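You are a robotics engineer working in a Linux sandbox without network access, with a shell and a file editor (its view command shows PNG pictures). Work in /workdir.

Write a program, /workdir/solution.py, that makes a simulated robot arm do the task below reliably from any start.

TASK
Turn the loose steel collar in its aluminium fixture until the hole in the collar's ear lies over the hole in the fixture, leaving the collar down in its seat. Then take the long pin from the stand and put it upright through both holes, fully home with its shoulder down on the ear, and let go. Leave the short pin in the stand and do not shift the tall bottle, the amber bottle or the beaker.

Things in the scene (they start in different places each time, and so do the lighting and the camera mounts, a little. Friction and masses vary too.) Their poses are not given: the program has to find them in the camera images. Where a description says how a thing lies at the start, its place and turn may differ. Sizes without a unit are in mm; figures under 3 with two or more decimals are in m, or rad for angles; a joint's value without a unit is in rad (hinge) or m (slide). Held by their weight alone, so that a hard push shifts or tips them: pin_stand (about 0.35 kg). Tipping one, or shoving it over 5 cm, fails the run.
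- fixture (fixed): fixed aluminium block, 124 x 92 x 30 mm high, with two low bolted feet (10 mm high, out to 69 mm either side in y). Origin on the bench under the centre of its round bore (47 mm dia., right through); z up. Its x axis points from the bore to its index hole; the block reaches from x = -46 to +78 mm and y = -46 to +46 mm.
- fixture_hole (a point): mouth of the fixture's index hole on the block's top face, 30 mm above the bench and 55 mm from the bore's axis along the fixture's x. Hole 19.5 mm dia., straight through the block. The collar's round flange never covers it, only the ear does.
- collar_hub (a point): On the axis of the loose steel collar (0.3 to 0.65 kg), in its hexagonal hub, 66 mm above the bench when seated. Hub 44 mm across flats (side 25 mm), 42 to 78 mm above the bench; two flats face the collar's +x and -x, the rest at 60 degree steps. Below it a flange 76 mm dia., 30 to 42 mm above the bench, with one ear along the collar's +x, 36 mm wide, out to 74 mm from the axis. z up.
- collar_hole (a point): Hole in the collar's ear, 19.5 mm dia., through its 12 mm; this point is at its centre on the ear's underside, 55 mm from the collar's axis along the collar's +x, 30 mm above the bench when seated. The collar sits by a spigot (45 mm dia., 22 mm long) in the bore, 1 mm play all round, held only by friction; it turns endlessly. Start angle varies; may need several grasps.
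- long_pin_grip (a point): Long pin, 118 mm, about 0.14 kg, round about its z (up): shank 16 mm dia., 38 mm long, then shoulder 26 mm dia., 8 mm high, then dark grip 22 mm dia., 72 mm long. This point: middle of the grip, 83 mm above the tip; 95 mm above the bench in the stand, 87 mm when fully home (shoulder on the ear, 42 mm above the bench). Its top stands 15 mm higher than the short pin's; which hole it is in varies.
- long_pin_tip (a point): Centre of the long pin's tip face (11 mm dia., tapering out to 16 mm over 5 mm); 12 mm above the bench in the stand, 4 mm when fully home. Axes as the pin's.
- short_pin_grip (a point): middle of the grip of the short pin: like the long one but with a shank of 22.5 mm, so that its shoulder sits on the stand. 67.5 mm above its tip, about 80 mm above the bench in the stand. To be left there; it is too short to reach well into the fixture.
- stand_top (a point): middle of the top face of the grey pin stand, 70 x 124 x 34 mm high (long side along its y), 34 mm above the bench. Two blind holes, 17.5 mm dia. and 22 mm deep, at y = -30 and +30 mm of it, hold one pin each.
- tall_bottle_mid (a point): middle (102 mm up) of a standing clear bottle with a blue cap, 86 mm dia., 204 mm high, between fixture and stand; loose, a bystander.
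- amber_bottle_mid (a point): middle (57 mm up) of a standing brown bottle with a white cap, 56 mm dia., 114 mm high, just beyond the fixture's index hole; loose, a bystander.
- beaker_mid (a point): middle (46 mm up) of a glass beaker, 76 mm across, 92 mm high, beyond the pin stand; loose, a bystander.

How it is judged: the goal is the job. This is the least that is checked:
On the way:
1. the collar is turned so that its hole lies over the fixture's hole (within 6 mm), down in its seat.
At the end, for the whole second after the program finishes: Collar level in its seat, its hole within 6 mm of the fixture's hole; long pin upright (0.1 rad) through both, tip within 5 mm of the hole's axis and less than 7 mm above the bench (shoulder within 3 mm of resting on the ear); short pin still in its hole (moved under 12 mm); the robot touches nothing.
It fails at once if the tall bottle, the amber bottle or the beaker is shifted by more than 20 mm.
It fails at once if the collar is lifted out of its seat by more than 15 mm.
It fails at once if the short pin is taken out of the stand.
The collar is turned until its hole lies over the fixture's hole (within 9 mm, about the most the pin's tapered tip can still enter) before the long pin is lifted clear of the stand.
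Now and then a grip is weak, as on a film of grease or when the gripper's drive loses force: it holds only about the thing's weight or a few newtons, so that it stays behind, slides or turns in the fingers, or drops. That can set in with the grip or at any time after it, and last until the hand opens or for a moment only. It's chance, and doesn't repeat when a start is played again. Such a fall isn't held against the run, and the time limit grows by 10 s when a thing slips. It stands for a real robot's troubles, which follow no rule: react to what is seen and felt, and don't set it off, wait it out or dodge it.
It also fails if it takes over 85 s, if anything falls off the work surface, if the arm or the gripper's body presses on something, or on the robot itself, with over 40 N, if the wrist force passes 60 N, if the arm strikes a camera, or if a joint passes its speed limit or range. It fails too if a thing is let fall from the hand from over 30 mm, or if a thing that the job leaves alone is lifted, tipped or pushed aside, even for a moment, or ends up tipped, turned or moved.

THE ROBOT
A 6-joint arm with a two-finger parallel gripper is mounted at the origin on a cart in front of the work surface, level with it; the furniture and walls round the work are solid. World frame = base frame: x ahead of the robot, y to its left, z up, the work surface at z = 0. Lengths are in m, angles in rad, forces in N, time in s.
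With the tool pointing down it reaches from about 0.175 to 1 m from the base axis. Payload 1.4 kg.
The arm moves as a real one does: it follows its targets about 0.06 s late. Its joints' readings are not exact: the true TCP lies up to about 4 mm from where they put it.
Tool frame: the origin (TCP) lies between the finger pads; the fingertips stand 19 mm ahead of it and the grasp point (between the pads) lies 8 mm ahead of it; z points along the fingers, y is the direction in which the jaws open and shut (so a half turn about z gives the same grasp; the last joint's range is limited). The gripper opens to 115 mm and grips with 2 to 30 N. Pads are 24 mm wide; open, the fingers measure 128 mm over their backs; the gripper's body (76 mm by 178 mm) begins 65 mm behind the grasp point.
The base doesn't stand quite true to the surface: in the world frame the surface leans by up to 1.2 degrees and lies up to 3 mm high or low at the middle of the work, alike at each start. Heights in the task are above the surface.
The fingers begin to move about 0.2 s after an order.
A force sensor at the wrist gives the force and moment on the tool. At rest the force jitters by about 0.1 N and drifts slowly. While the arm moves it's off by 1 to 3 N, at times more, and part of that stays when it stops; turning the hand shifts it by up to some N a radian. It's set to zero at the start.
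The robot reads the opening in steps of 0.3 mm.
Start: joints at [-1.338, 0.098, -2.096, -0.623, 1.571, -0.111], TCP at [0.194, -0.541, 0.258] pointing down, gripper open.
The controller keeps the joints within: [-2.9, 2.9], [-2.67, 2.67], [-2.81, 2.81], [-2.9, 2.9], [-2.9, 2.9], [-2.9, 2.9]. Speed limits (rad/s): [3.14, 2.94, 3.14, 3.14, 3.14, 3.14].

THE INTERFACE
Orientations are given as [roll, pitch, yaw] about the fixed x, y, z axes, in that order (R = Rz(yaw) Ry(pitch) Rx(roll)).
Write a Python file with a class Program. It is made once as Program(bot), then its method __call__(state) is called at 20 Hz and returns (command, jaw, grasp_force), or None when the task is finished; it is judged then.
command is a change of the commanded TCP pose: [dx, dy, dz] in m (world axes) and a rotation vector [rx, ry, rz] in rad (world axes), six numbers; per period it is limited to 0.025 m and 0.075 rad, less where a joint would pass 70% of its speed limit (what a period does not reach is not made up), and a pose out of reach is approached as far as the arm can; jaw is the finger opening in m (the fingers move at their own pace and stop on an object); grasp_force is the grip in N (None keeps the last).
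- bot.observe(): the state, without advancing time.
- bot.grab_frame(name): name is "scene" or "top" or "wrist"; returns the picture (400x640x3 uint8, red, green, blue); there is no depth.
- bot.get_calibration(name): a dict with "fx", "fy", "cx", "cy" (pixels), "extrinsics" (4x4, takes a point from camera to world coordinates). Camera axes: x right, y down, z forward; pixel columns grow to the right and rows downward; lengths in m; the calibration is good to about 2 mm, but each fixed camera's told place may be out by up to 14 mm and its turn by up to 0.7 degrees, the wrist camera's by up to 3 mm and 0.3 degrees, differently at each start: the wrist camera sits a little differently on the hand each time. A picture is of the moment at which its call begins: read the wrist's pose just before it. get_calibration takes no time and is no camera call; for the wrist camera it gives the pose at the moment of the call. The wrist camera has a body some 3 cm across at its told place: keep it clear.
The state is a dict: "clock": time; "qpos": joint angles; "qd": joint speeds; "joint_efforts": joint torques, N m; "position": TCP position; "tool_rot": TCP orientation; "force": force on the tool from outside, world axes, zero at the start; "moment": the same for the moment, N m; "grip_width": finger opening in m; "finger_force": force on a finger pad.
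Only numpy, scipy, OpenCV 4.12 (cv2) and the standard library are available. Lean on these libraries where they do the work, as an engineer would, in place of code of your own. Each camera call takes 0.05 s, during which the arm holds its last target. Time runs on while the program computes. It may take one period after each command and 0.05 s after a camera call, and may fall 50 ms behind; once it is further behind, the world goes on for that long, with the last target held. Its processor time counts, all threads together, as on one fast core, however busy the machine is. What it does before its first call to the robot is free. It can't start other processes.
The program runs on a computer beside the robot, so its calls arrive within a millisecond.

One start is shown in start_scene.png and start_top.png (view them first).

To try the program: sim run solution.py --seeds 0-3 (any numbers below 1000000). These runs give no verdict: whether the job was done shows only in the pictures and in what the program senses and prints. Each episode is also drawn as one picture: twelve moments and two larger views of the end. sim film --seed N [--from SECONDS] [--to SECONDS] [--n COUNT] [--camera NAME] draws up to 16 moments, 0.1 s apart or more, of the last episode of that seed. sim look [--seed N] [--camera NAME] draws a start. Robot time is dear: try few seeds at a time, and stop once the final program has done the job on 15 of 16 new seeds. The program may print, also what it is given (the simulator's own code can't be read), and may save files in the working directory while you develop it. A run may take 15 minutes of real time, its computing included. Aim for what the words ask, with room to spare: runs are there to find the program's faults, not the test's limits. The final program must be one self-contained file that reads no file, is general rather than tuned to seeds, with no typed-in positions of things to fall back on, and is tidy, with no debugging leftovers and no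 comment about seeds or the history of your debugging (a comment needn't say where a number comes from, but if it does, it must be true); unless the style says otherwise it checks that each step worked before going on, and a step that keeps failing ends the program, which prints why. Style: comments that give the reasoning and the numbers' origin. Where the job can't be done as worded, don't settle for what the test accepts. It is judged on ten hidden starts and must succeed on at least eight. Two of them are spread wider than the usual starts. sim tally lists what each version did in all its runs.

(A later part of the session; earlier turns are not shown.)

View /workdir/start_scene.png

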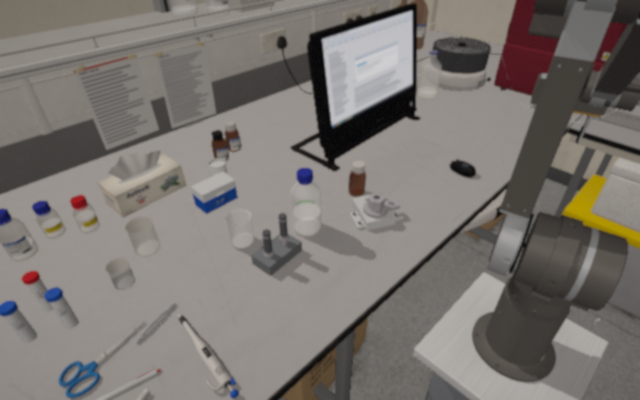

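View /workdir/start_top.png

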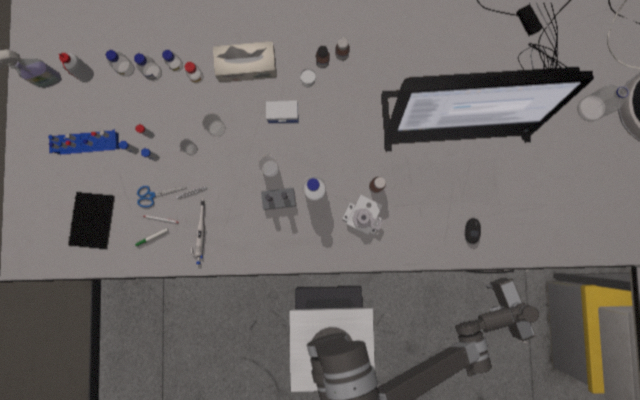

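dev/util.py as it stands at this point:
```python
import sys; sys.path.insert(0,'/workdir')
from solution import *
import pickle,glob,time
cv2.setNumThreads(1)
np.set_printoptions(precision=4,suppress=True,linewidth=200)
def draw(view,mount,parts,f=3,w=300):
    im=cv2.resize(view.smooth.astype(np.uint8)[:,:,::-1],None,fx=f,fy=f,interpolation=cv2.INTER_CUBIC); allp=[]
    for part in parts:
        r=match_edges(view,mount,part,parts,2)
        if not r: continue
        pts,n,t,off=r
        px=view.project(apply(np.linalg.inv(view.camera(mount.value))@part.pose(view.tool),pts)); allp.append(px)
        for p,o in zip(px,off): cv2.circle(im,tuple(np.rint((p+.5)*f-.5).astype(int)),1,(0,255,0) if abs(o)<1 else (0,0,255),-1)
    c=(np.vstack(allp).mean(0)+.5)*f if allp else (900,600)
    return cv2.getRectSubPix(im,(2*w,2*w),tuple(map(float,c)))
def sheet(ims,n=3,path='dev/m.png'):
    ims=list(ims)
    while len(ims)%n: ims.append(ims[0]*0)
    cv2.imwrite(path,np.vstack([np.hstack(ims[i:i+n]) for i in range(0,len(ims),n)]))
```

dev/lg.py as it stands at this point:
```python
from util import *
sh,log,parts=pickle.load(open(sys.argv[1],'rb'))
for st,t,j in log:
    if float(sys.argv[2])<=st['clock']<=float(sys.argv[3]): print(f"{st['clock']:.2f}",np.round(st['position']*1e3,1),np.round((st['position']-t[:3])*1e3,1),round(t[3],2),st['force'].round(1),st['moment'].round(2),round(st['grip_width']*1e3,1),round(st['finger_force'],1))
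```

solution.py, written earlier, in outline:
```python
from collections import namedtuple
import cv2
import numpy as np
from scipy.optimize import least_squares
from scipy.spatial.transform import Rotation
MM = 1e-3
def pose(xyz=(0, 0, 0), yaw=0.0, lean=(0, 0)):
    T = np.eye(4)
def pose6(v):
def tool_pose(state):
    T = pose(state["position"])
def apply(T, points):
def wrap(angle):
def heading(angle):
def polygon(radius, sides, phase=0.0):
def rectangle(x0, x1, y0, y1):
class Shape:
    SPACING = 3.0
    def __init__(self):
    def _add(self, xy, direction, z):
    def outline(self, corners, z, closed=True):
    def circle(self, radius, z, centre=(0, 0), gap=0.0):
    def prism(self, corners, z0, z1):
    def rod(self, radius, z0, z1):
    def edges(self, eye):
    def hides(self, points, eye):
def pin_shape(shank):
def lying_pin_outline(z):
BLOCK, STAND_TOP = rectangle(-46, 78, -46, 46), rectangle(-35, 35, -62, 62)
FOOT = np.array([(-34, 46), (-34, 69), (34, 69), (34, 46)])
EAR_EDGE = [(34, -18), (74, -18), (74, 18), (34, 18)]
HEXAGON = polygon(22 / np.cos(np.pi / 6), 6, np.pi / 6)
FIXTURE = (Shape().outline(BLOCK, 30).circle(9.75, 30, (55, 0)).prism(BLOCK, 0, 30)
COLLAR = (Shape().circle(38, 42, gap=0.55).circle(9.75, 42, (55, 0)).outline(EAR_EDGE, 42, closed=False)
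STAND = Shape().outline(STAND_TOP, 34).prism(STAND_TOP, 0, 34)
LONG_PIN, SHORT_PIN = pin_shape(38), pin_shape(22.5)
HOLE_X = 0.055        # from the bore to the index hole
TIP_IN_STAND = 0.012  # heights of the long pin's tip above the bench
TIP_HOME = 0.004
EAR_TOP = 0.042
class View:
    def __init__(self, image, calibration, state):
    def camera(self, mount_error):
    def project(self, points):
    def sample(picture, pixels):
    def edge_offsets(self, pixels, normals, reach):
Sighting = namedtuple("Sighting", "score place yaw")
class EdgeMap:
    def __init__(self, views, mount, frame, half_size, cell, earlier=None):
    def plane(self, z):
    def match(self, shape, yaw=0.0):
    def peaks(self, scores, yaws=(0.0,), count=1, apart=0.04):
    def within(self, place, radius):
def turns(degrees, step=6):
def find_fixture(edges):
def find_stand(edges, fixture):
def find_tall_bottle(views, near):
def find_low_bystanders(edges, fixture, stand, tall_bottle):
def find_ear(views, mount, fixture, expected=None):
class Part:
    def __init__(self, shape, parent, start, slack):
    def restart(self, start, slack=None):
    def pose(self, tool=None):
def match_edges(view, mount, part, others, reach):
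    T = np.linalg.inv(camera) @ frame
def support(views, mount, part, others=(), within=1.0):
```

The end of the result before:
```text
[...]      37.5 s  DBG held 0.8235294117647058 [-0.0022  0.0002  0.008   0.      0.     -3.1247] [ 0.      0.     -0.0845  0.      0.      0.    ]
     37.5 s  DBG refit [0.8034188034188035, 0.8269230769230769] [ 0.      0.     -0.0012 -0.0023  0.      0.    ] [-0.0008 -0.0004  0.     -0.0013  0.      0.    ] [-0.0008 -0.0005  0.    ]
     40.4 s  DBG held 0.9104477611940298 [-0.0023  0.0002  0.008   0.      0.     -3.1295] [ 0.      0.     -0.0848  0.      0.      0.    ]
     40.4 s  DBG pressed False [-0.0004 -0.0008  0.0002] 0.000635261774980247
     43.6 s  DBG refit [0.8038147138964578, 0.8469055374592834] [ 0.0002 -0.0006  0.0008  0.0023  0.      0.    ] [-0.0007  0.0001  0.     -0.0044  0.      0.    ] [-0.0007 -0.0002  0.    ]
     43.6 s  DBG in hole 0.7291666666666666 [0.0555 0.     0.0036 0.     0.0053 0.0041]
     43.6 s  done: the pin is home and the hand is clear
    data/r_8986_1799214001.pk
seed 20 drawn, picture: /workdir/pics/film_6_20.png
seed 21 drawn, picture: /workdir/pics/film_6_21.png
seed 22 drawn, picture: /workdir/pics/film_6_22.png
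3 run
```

```bash
cd /workdir; cat > dev/t6.py <<'E'
from util import *
import solution as S
ims=[]
for f in sorted(glob.glob('data/r_*')):
    sh,log,parts=pickle.load(open(f,'rb'))
    V=[View(im,c,st) for n,st,c,im in sh]
    mount=Part(Shape(),None,np.zeros(6),[.002]*3+[.004]*3)
    fx=Part(FIXTURE,None,[*parts['fixture'][:4],0,0],[0.02, 0.02, 0.01, 0.2, 0.02, 0.02]);co=Part(COLLAR,fx,np.zeros(6),[MM,MM,0,.2,0,0])
    co.restart([0,0,0,find_ear(V[3:6],mount,fx),0,0])
    print(f)
    for k in range(3): print(np.array(fit(V[3:6],mount,[fx,co],[fx,co,mount])),fx.value,co.value,mount.value)
    if len(ims)<9: ims+=[draw(v,mount,[fx,co],3) for v in V[3:6]]
sheet(ims)
E
python3 dev/t6.py
```

View /workdir/dev/m.png

```text
data/r_720_1799214001.pk
[0.7504 0.9059] [ 0.5226  0.1853 -0.0019  5.7944 -0.0136 -0.0182] [ 0.0005  0.0001  0.     -0.6393  0.      0.    ] [ 0.0001 -0.0011 -0.      0.0004  0.0022 -0.0048]
[0.761  0.8931] [ 0.5226  0.1854 -0.0018  5.7938 -0.0126 -0.0188] [ 0.0005  0.0001  0.     -0.6399  0.      0.    ] [ 0.0001 -0.0012 -0.      0.0004  0.0018 -0.0049]
[0.7654 0.8947] [ 0.5226  0.1854 -0.0018  5.7938 -0.0122 -0.0189] [ 0.0005  0.0001  0.     -0.6399  0.      0.    ] [ 0.0001 -0.0013 -0.      0.0004  0.0017 -0.0049]
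data/r_8583_1799214001.pk
[0.808  0.8421] [ 0.5627 -0.1173  0.0036  0.0304 -0.0181 -0.0134] [ 0.0005 -0.0001  0.      2.1408  0.      0.    ] [ 0.0008 -0.0009  0.      0.0002  0.0002 -0.0017]
[0.8111 0.8373] [ 0.5627 -0.1173  0.0036  0.0304 -0.0181 -0.0135] [ 0.0005 -0.      0.      2.1407  0.      0.    ] [ 0.0008 -0.0009  0.      0.0002  0.0001 -0.0017]
[0.8127 0.8389] [ 0.5627 -0.1173  0.0036  0.0304 -0.0181 -0.0135] [ 0.0005 -0.      0.      2.1406  0.      0.    ] [ 0.0008 -0.0009  0.      0.0002  0.0002 -0.0017]
data/r_885_1799213462.pk
[0.8922 0.815 ] [ 0.4756  0.2325 -0.0041  5.7978 -0.0202 -0.0078] [0.0001 0.0003 0.     2.7971 0.     0.    ] [ 0.0033 -0.0013 -0.      0.0005  0.0017 -0.004 ]
[0.8789 0.8214] [ 0.4756  0.2323 -0.004   5.798  -0.0236 -0.0061] [0.0002 0.0002 0.     2.7957 0.     0.    ] [ 0.0033 -0.0014 -0.      0.0006  0.0013 -0.0039]
[0.8804 0.8214] [ 0.4756  0.2323 -0.004   5.798  -0.0236 -0.0059] [0.0001 0.0002 0.     2.7958 0.     0.    ] [ 0.0033 -0.0014 -0.      0.0006  0.0013 -0.004 ]
data/r_8986_1799214001.pk
[0.7349 0.8325] [ 0.4994 -0.2002  0.0035  0.1907 -0.0216 -0.0075] [ 0.0002 -0.0001  0.      3.0265  0.      0.    ] [ 0.0023 -0.0006  0.     -0.      0.0032 -0.0056]
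[0.7541 0.8309] [ 0.4994 -0.2002  0.0034  0.1907 -0.0203 -0.0071] [ 0.0002 -0.      0.      3.0274  0.      0.    ] [ 0.0024 -0.0006  0.     -0.      0.0033 -0.0057]
[0.7629 0.8341] [ 0.4994 -0.2002  0.0034  0.1905 -0.0194 -0.0066] [0.0002 0.     0.     3.0283 0.     0.    ] [ 0.0024 -0.0006  0.     -0.      0.0033 -0.0057]
```

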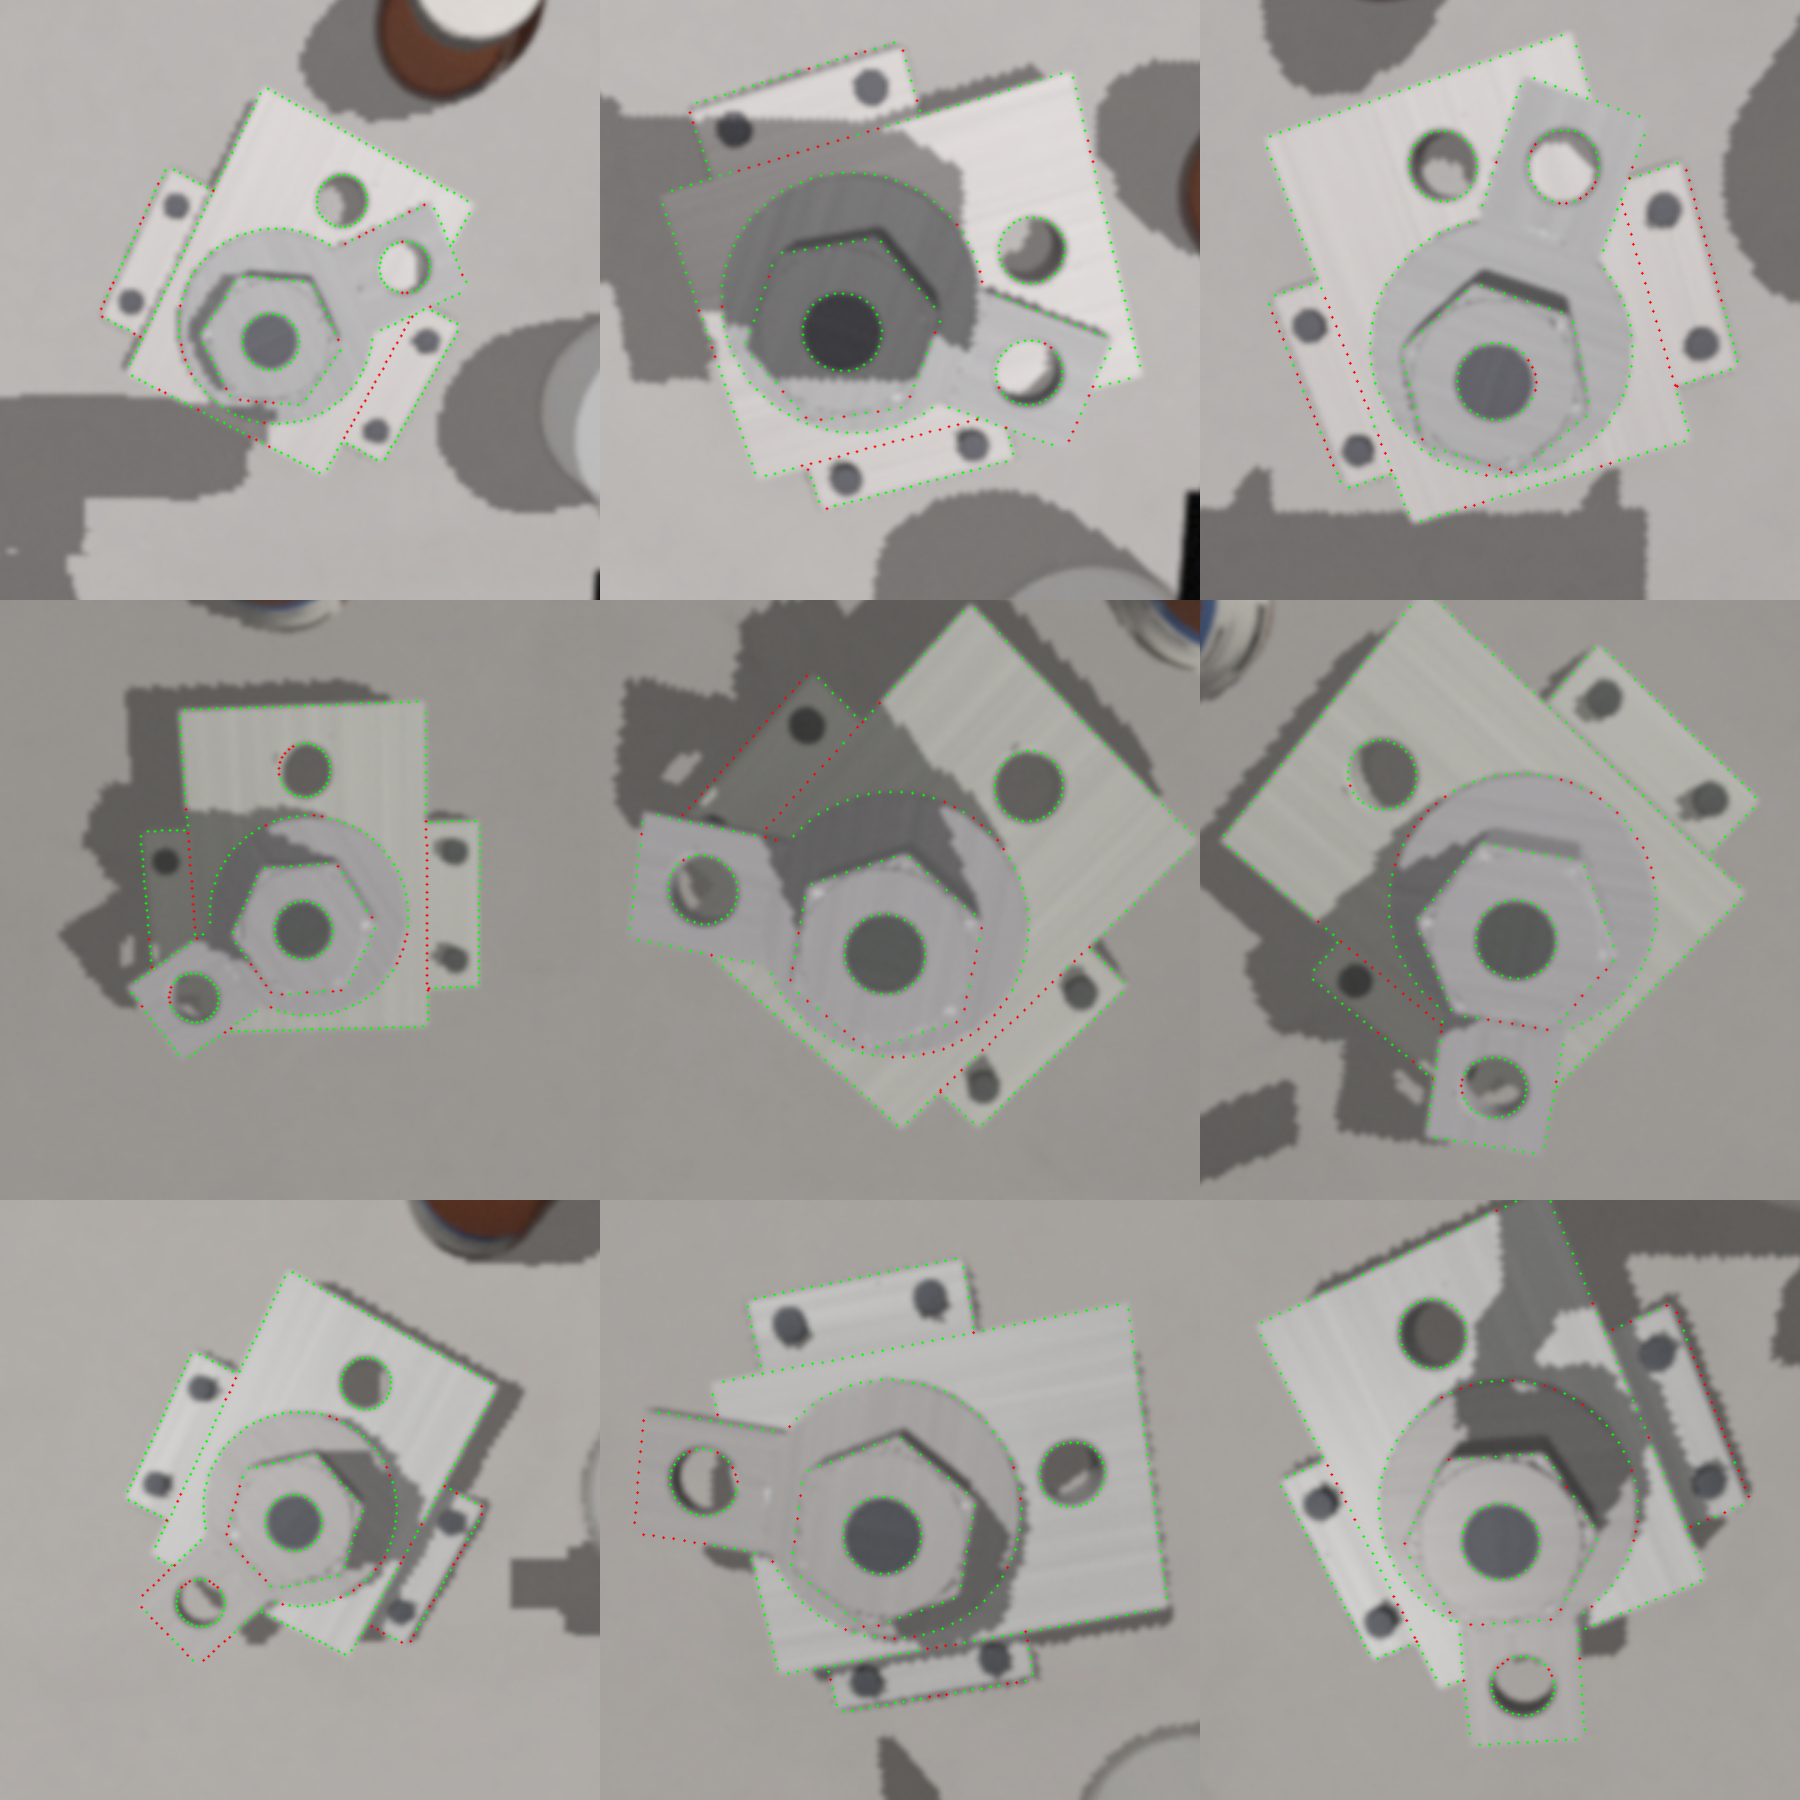

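```bash
cd /workdir; cat > dev/t7.py <<'E'
from util import *
D=[]
for f in sorted(glob.glob('data/r_*')):
    sh,log,parts=pickle.load(open(f,'rb')); D.append(([View(im,c,st) for n,st,c,im in sh],parts))
def run(FX,CO,extra=False):
  for V,parts in D:
    mount=Part(Shape(),None,np.zeros(6),[.002]*3+[.004]*3)
    fx=Part(FX,None,[*parts['fixture'][:4],0,0],[0.02, 0.02, 0.01, 0.2, 0.012, 0.012]);co=Part(CO,fx,np.zeros(6),[.5*MM,.5*MM,0,.2,0,0])
    co.restart([0,0,0,find_ear(V[3:6],mount,fx),0,0])
    for k in range(2): r=np.array(fit(V[3:6],mount,[fx,co],[fx,co,mount]))
    print(r,fx.value,co.value[:4],mount.value)
    if extra:
        out=[]
        for sx in(1,-1):
          for sy in (1,-1):
            b=Part(Shape().circle(4.7,0),fx,[sx*.022,sy*.058,.014,0,0,0],[.003]*3+[0]*3)
            s=fit(V[3:6],mount,[b],others=[fx,co]); out.append(np.r_[b.value[:3]*1e3,s].round(1))
        for shp in (Shape().circle(10,78),Shape().outline(HEXAGON,77.5)):
            b=Part(shp,co,np.zeros(6),[0,0,.003,0,0,0]); s=fit(V[3:6],mount,[b]); out.append(np.r_[b.value[2]*1e3,s].round(2))
        print('   ',*out)
def solids(s): return s.prism(polygon(38, 20), 30, 42).prism(rectangle(0, 74, -18, 18), 30, 42).prism(HEXAGON, 42, 77.5)
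C0=solids(Shape().circle(38, 42, gap=0.55).circle(9.75, 42, (55, 0)).outline(EAR_EDGE, 42, closed=False).circle(10, 78))
F0=Shape().outline(BLOCK, 30).circle(9.75, 30, (55, 0)).prism(BLOCK, 0, 30)
run(FIXTURE,COLLAR);print();run(F0,C0,True);print();run(FIXTURE,C0)
print('pin')
for r in (11,10.8,10.6):
  sh=Shape().rod(8,5,38).rod(13,38,46).rod(r,46,118)
  for rr,z in ((13,38),(13,46),(r,51.5),(r,104.5),(r,107.5),(r,118)): sh.circle(rr,z)
  for V,parts in D:
    mount=Part(Shape(),None,parts['mount'],np.zeros(6))
    for v in [v for v in V if abs(v.tool[2,3]-.15)<.1 and v.free[300,320]==0][:0]: pass
  for f in sorted(glob.glob('data/r_*')):
    s_,log,parts=pickle.load(open(f,'rb'));mount=Part(Shape(),None,parts['mount'],np.zeros(6))
    o=[]
    for n,st,c,im in [s for s in s_ if s[1]['grip_width']<.025][:3]:
      pv=Part(Shape(),'tool',[0,0,.008,0,0,np.pi],[.005,.001,0,0,0,0]);h=Part(sh,pv,[0,0,-.088 if '885' in f else -.082,0,0,0],[0,0,.01,0,0,0])
      s=fit([View(im,c,st)],mount,[h],[pv,h]);o.append(np.r_[pv.value[0]*1e3,(h.value-h.start)[2]*1e3,s].round(2))
    print(r,*o)
E
python3 dev/t7.py; python3 dev/lg.py data/r_720* 30 33.5 | awk 'NR%3==0'
```

```text
[0.7625 0.8947] [ 0.5226  0.1854 -0.0018  5.7938 -0.0116 -0.0172] [ 0.0004  0.0001  0.     -0.6399] [ 0.0001 -0.0012 -0.      0.0005  0.0018 -0.0049]
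[0.8096 0.8357] [ 0.5627 -0.1173  0.0036  0.0304 -0.0175 -0.0119] [ 0.0004 -0.      0.      2.1398] [ 0.0008 -0.0009  0.      0.0003  0.0002 -0.0017]
[0.8804 0.8166] [ 0.4756  0.2324 -0.004   5.7979 -0.0218 -0.0055] [0.0001 0.0002 0.     2.7961] [ 0.0034 -0.0014 -0.      0.0006  0.0015 -0.004 ]
[0.7644 0.823 ] [ 0.4994 -0.2     0.0032  0.1902 -0.015  -0.0051] [0.0001 0.0002 0.     3.0309] [ 0.0025 -0.0005  0.     -0.      0.0035 -0.0058]

[0.7724 0.9172] [ 0.5224  0.185  -0.0015  5.7961 -0.0172 -0.0104] [ 0.0004  0.0002  0.     -0.6407] [ 0.0003 -0.0011 -0.      0.0006  0.002  -0.0053]
    [22.1 58.3 16.   0.9] [ 22.  -58.2  16.8   0.9] [-21.3  58.3  16.3   0.9] [-21.4 -58.2  17.4   0.8] [0.5 1. ] [1.36 0.85]
[0.8    0.8468] [ 0.5627 -0.1171  0.0041  0.0306 -0.0166 -0.0127] [0.0005 0.     0.     2.1411] [ 0.0009 -0.0007  0.      0.0002  0.001  -0.0021]
    [21.9 58.2 16.4  0.9] [ 22.2 -58.6  16.3   0.8] [-21.1  58.9  13.6   0.6] [-21.7 -59.   16.2   0.7] [0.23 1.  ] [-1.69  0.81]
[0.9339 0.8075] [ 0.4755  0.2327 -0.0034  5.7979 -0.016  -0.007 ] [0.0003 0.0003 0.     2.7973] [ 0.0032 -0.0014  0.      0.0005  0.0016 -0.0041]
    [22.2 58.4 16.4  0.8] [ 22.6 -59.7  14.1   0.7] [-21.6  59.1  14.9   0.8] [-20.7 -59.6  14.6   0.6] [0.34 1.  ] [1.43 0.76]
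[0.7797 0.8634] [ 0.4993 -0.2001  0.0043  0.19   -0.0189 -0.0075] [ 0.0005 -0.0001  0.      3.0262] [ 0.002  -0.0006  0.0001 -0.0001  0.0035 -0.005 ]
    [22.2 57.7 16.3  0.9] [ 22.3 -58.5  16.1   0.9] [-21.5  57.9  15.9   0.9] [-21.1 -58.5  16.5   0.9] [0.74 0.99] [0.57 0.81]

[0.7566 0.9213] [ 0.5226  0.1854 -0.0019  5.7939 -0.0115 -0.0154] [ 0.0004  0.0001  0.     -0.6399] [ 0.0002 -0.0009 -0.      0.0005  0.0026 -0.0051]
[0.8096 0.8571] [ 0.5627 -0.1173  0.0037  0.0303 -0.0195 -0.0113] [ 0.0004 -0.      0.      2.1411] [ 0.0011 -0.0008  0.      0.0003  0.0005 -0.0023]
[0.8818 0.8137] [ 0.4756  0.2324 -0.0041  5.7979 -0.0205 -0.0051] [0.0001 0.0002 0.     2.7963] [ 0.0035 -0.0014 -0.      0.0005  0.0015 -0.0044]
[0.7703 0.8219] [ 0.4995 -0.2     0.0033  0.1905 -0.015  -0.0058] [0.0001 0.0002 0.     3.0301] [ 0.0025 -0.0004  0.     -0.0003  0.0039 -0.0057]
pin
11 [-0.61 -0.54  0.72] [-0.53 -0.27  0.66] [-0.58 -0.45  0.67]
11 [-1.86 -5.53  0.82] [-1.57 -5.03  0.74] [-1.74 -5.25  0.79]
11 [-2.02 -2.18  0.81] [-2.29 -2.69  0.8 ] [-2.37 -2.77  0.82]
11 [-1.48 -1.13  0.69] [-1.1  -0.64  0.64] [-1.13 -0.62  0.73]
10.8 [-0.3   0.13  0.72] [-0.13  0.59  0.72] [-0.23  0.31  0.72]
10.8 [-1.49 -4.9   0.78] [-1.17 -4.29  0.77] [-1.27 -4.48  0.86]
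10.8 [-1.63 -1.55  0.83] [-1.85 -1.99  0.85] [-1.87 -1.99  0.81]
10.8 [-0.98 -0.31  0.76] [-0.83  0.08  0.67] [-0.87  0.02  0.8 ]
10.6 [0.09 0.9  0.74] [0.23 1.27 0.71] [0.13 1.11 0.74]
10.6 [-0.98 -3.98  0.71] [-0.69 -3.52  0.75] [-0.77 -3.65  0.81]
10.6 [-1.16 -0.76  0.85] [-1.41 -1.24  0.84] [-1.39 -1.18  0.81]
10.6 [-0.59  0.29  0.78] [-0.54  0.57  0.73] [-0.49  0.58  0.8 ]
30.12 [570.9 159.5 132.4] [ 0.6 -0.1  3.8] -0.49 [-0.3 -0.2 -1.7] [ 0.01 -0.01  0.  ] 21.5 30.0
30.27 [570.4 159.5 127.8] [-0.  -0.1  2.8] -0.49 [-0.1 -0.1 -1.4] [0.01 0.01 0.  ] 21.5 30.0
30.43 [570.5 159.4 124.4] [ 0.1 -0.1  3. ] -0.49 [-0.   0.  -1.4] [ 0.02 -0.    0.01] 21.5 30.0
30.57 [570.5 159.5 120.8] [0. 0. 3.] -0.49 [-0.1 -0.2 -1.2] [0.03 0.   0.01] 21.5 30.0
30.73 [570.5 159.5 117.1] [-0.   0.   2.9] -0.49 [-0.3 -0.3 -1.4] [0.03 0.   0.01] 21.5 30.0
30.88 [570.6 159.5 113.5] [-0.1  0.1  2.9] -0.49 [-0.2 -0.2 -1.5] [0.02 0.   0.01] 21.5 30.0
31.02 [570.6 159.4 109.9] [-0.1  0.1  2.9] -0.49 [-0.3 -0.3 -1.6] [0.05 0.05 0.  ] 21.5 30.0
31.18 [570.6 159.3 106.3] [-0.1  0.   2.8] -0.49 [-0.4  0.2 -1.5] [0.06 0.09 0.  ] 21.5 30.0
31.32 [570.7 159.2 102.7] [-0.1 -0.   2.9] -0.49 [-0.6  0.2 -1.3] [ 0.08  0.12 -0.01] 21.5 30.0
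31.48 [570.8 159.2  99.1] [-0.1 -0.   2.3] -0.49 [-1.1  0.7 -1.6] [0.09 0.14 0.  ] 21.5 30.0
31.62 [570.8 159.1  96.3] [-0.2 -0.1  1.3] -0.49 [-0.8  0.1 -1.7] [0.09 0.1  0.01] 21.5 30.0
31.77 [570.9 159.1  95. ] [-0.  -0.   1.8] -0.49 [-1.1  0.2 -1.2] [0.13 0.21 0.  ] 21.5 30.0
31.93 [571.  159.1  93.3] [ 0.  -0.   1.8] -0.49 [-1.2  0.3 -1.2] [0.13 0.21 0.01] 21.5 30.0
32.08 [571.  159.1  91.3] [-0.  -0.   1.7] -0.49 [-1.1  0.4 -1.5] [0.13 0.21 0.01] 21.5 30.0
32.23 [571.1 159.1  89.9] [ 0.  -0.1  0.3] -0.49 [-1.9  0.4  2.6] [ 0.08  0.4  -0.01] 21.5 30.0
32.42 [571.1 159.   89.9] [ 0.1 -0.1  0.3] -0.49 [-1.9  0.2  1.4] [ 0.07  0.41 -0.01] 21.5 30.0
32.58 [571.2 159.   90. ] [ 0.2 -0.2  0.4] -0.49 [-0.1 -0.1  0.2] [ 0.02 -0.    0.01] 25.0 0.0
32.73 [571.2 158.9  90. ] [ 0.2 -0.2  0.4] -0.49 [-0.1 -0.2  0.2] [0.01 0.   0.02] 38.9 0.0
32.88 [571.1 158.9  89.9] [ 0.1 -0.3  0.3] -0.49 [-0.1 -0.1  0.2] [ 0.02 -0.01  0.01] 39.9 0.0
33.02 [570.8 158.8  90.2] [ -0.2  -0.3 -11.1] -0.49 [ 0.2  0.  -0.1] [ 0.03 -0.01  0.  ] 39.9 0.0
33.17 [568.3 158.4 105.2] [ -2.7  -0.7 -29.9] -0.49 [-0.1 -0.1 -0.6] [ 0.01 -0.    0.  ] 39.9 0.0
33.33 [571.1 158.9 144.3] [ 0.  -0.2 -5.3] -0.49 [-0.2  0.1  1.2] [ 0.01 -0.01  0.01] 39.9 0.0
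33.48 [573.1 159.2 156.2] [2.  0.1 1.1] -0.49 [-0.4  0.1  0.6] [ 0.01  0.01 -0.  ] 39.9 0.0
```

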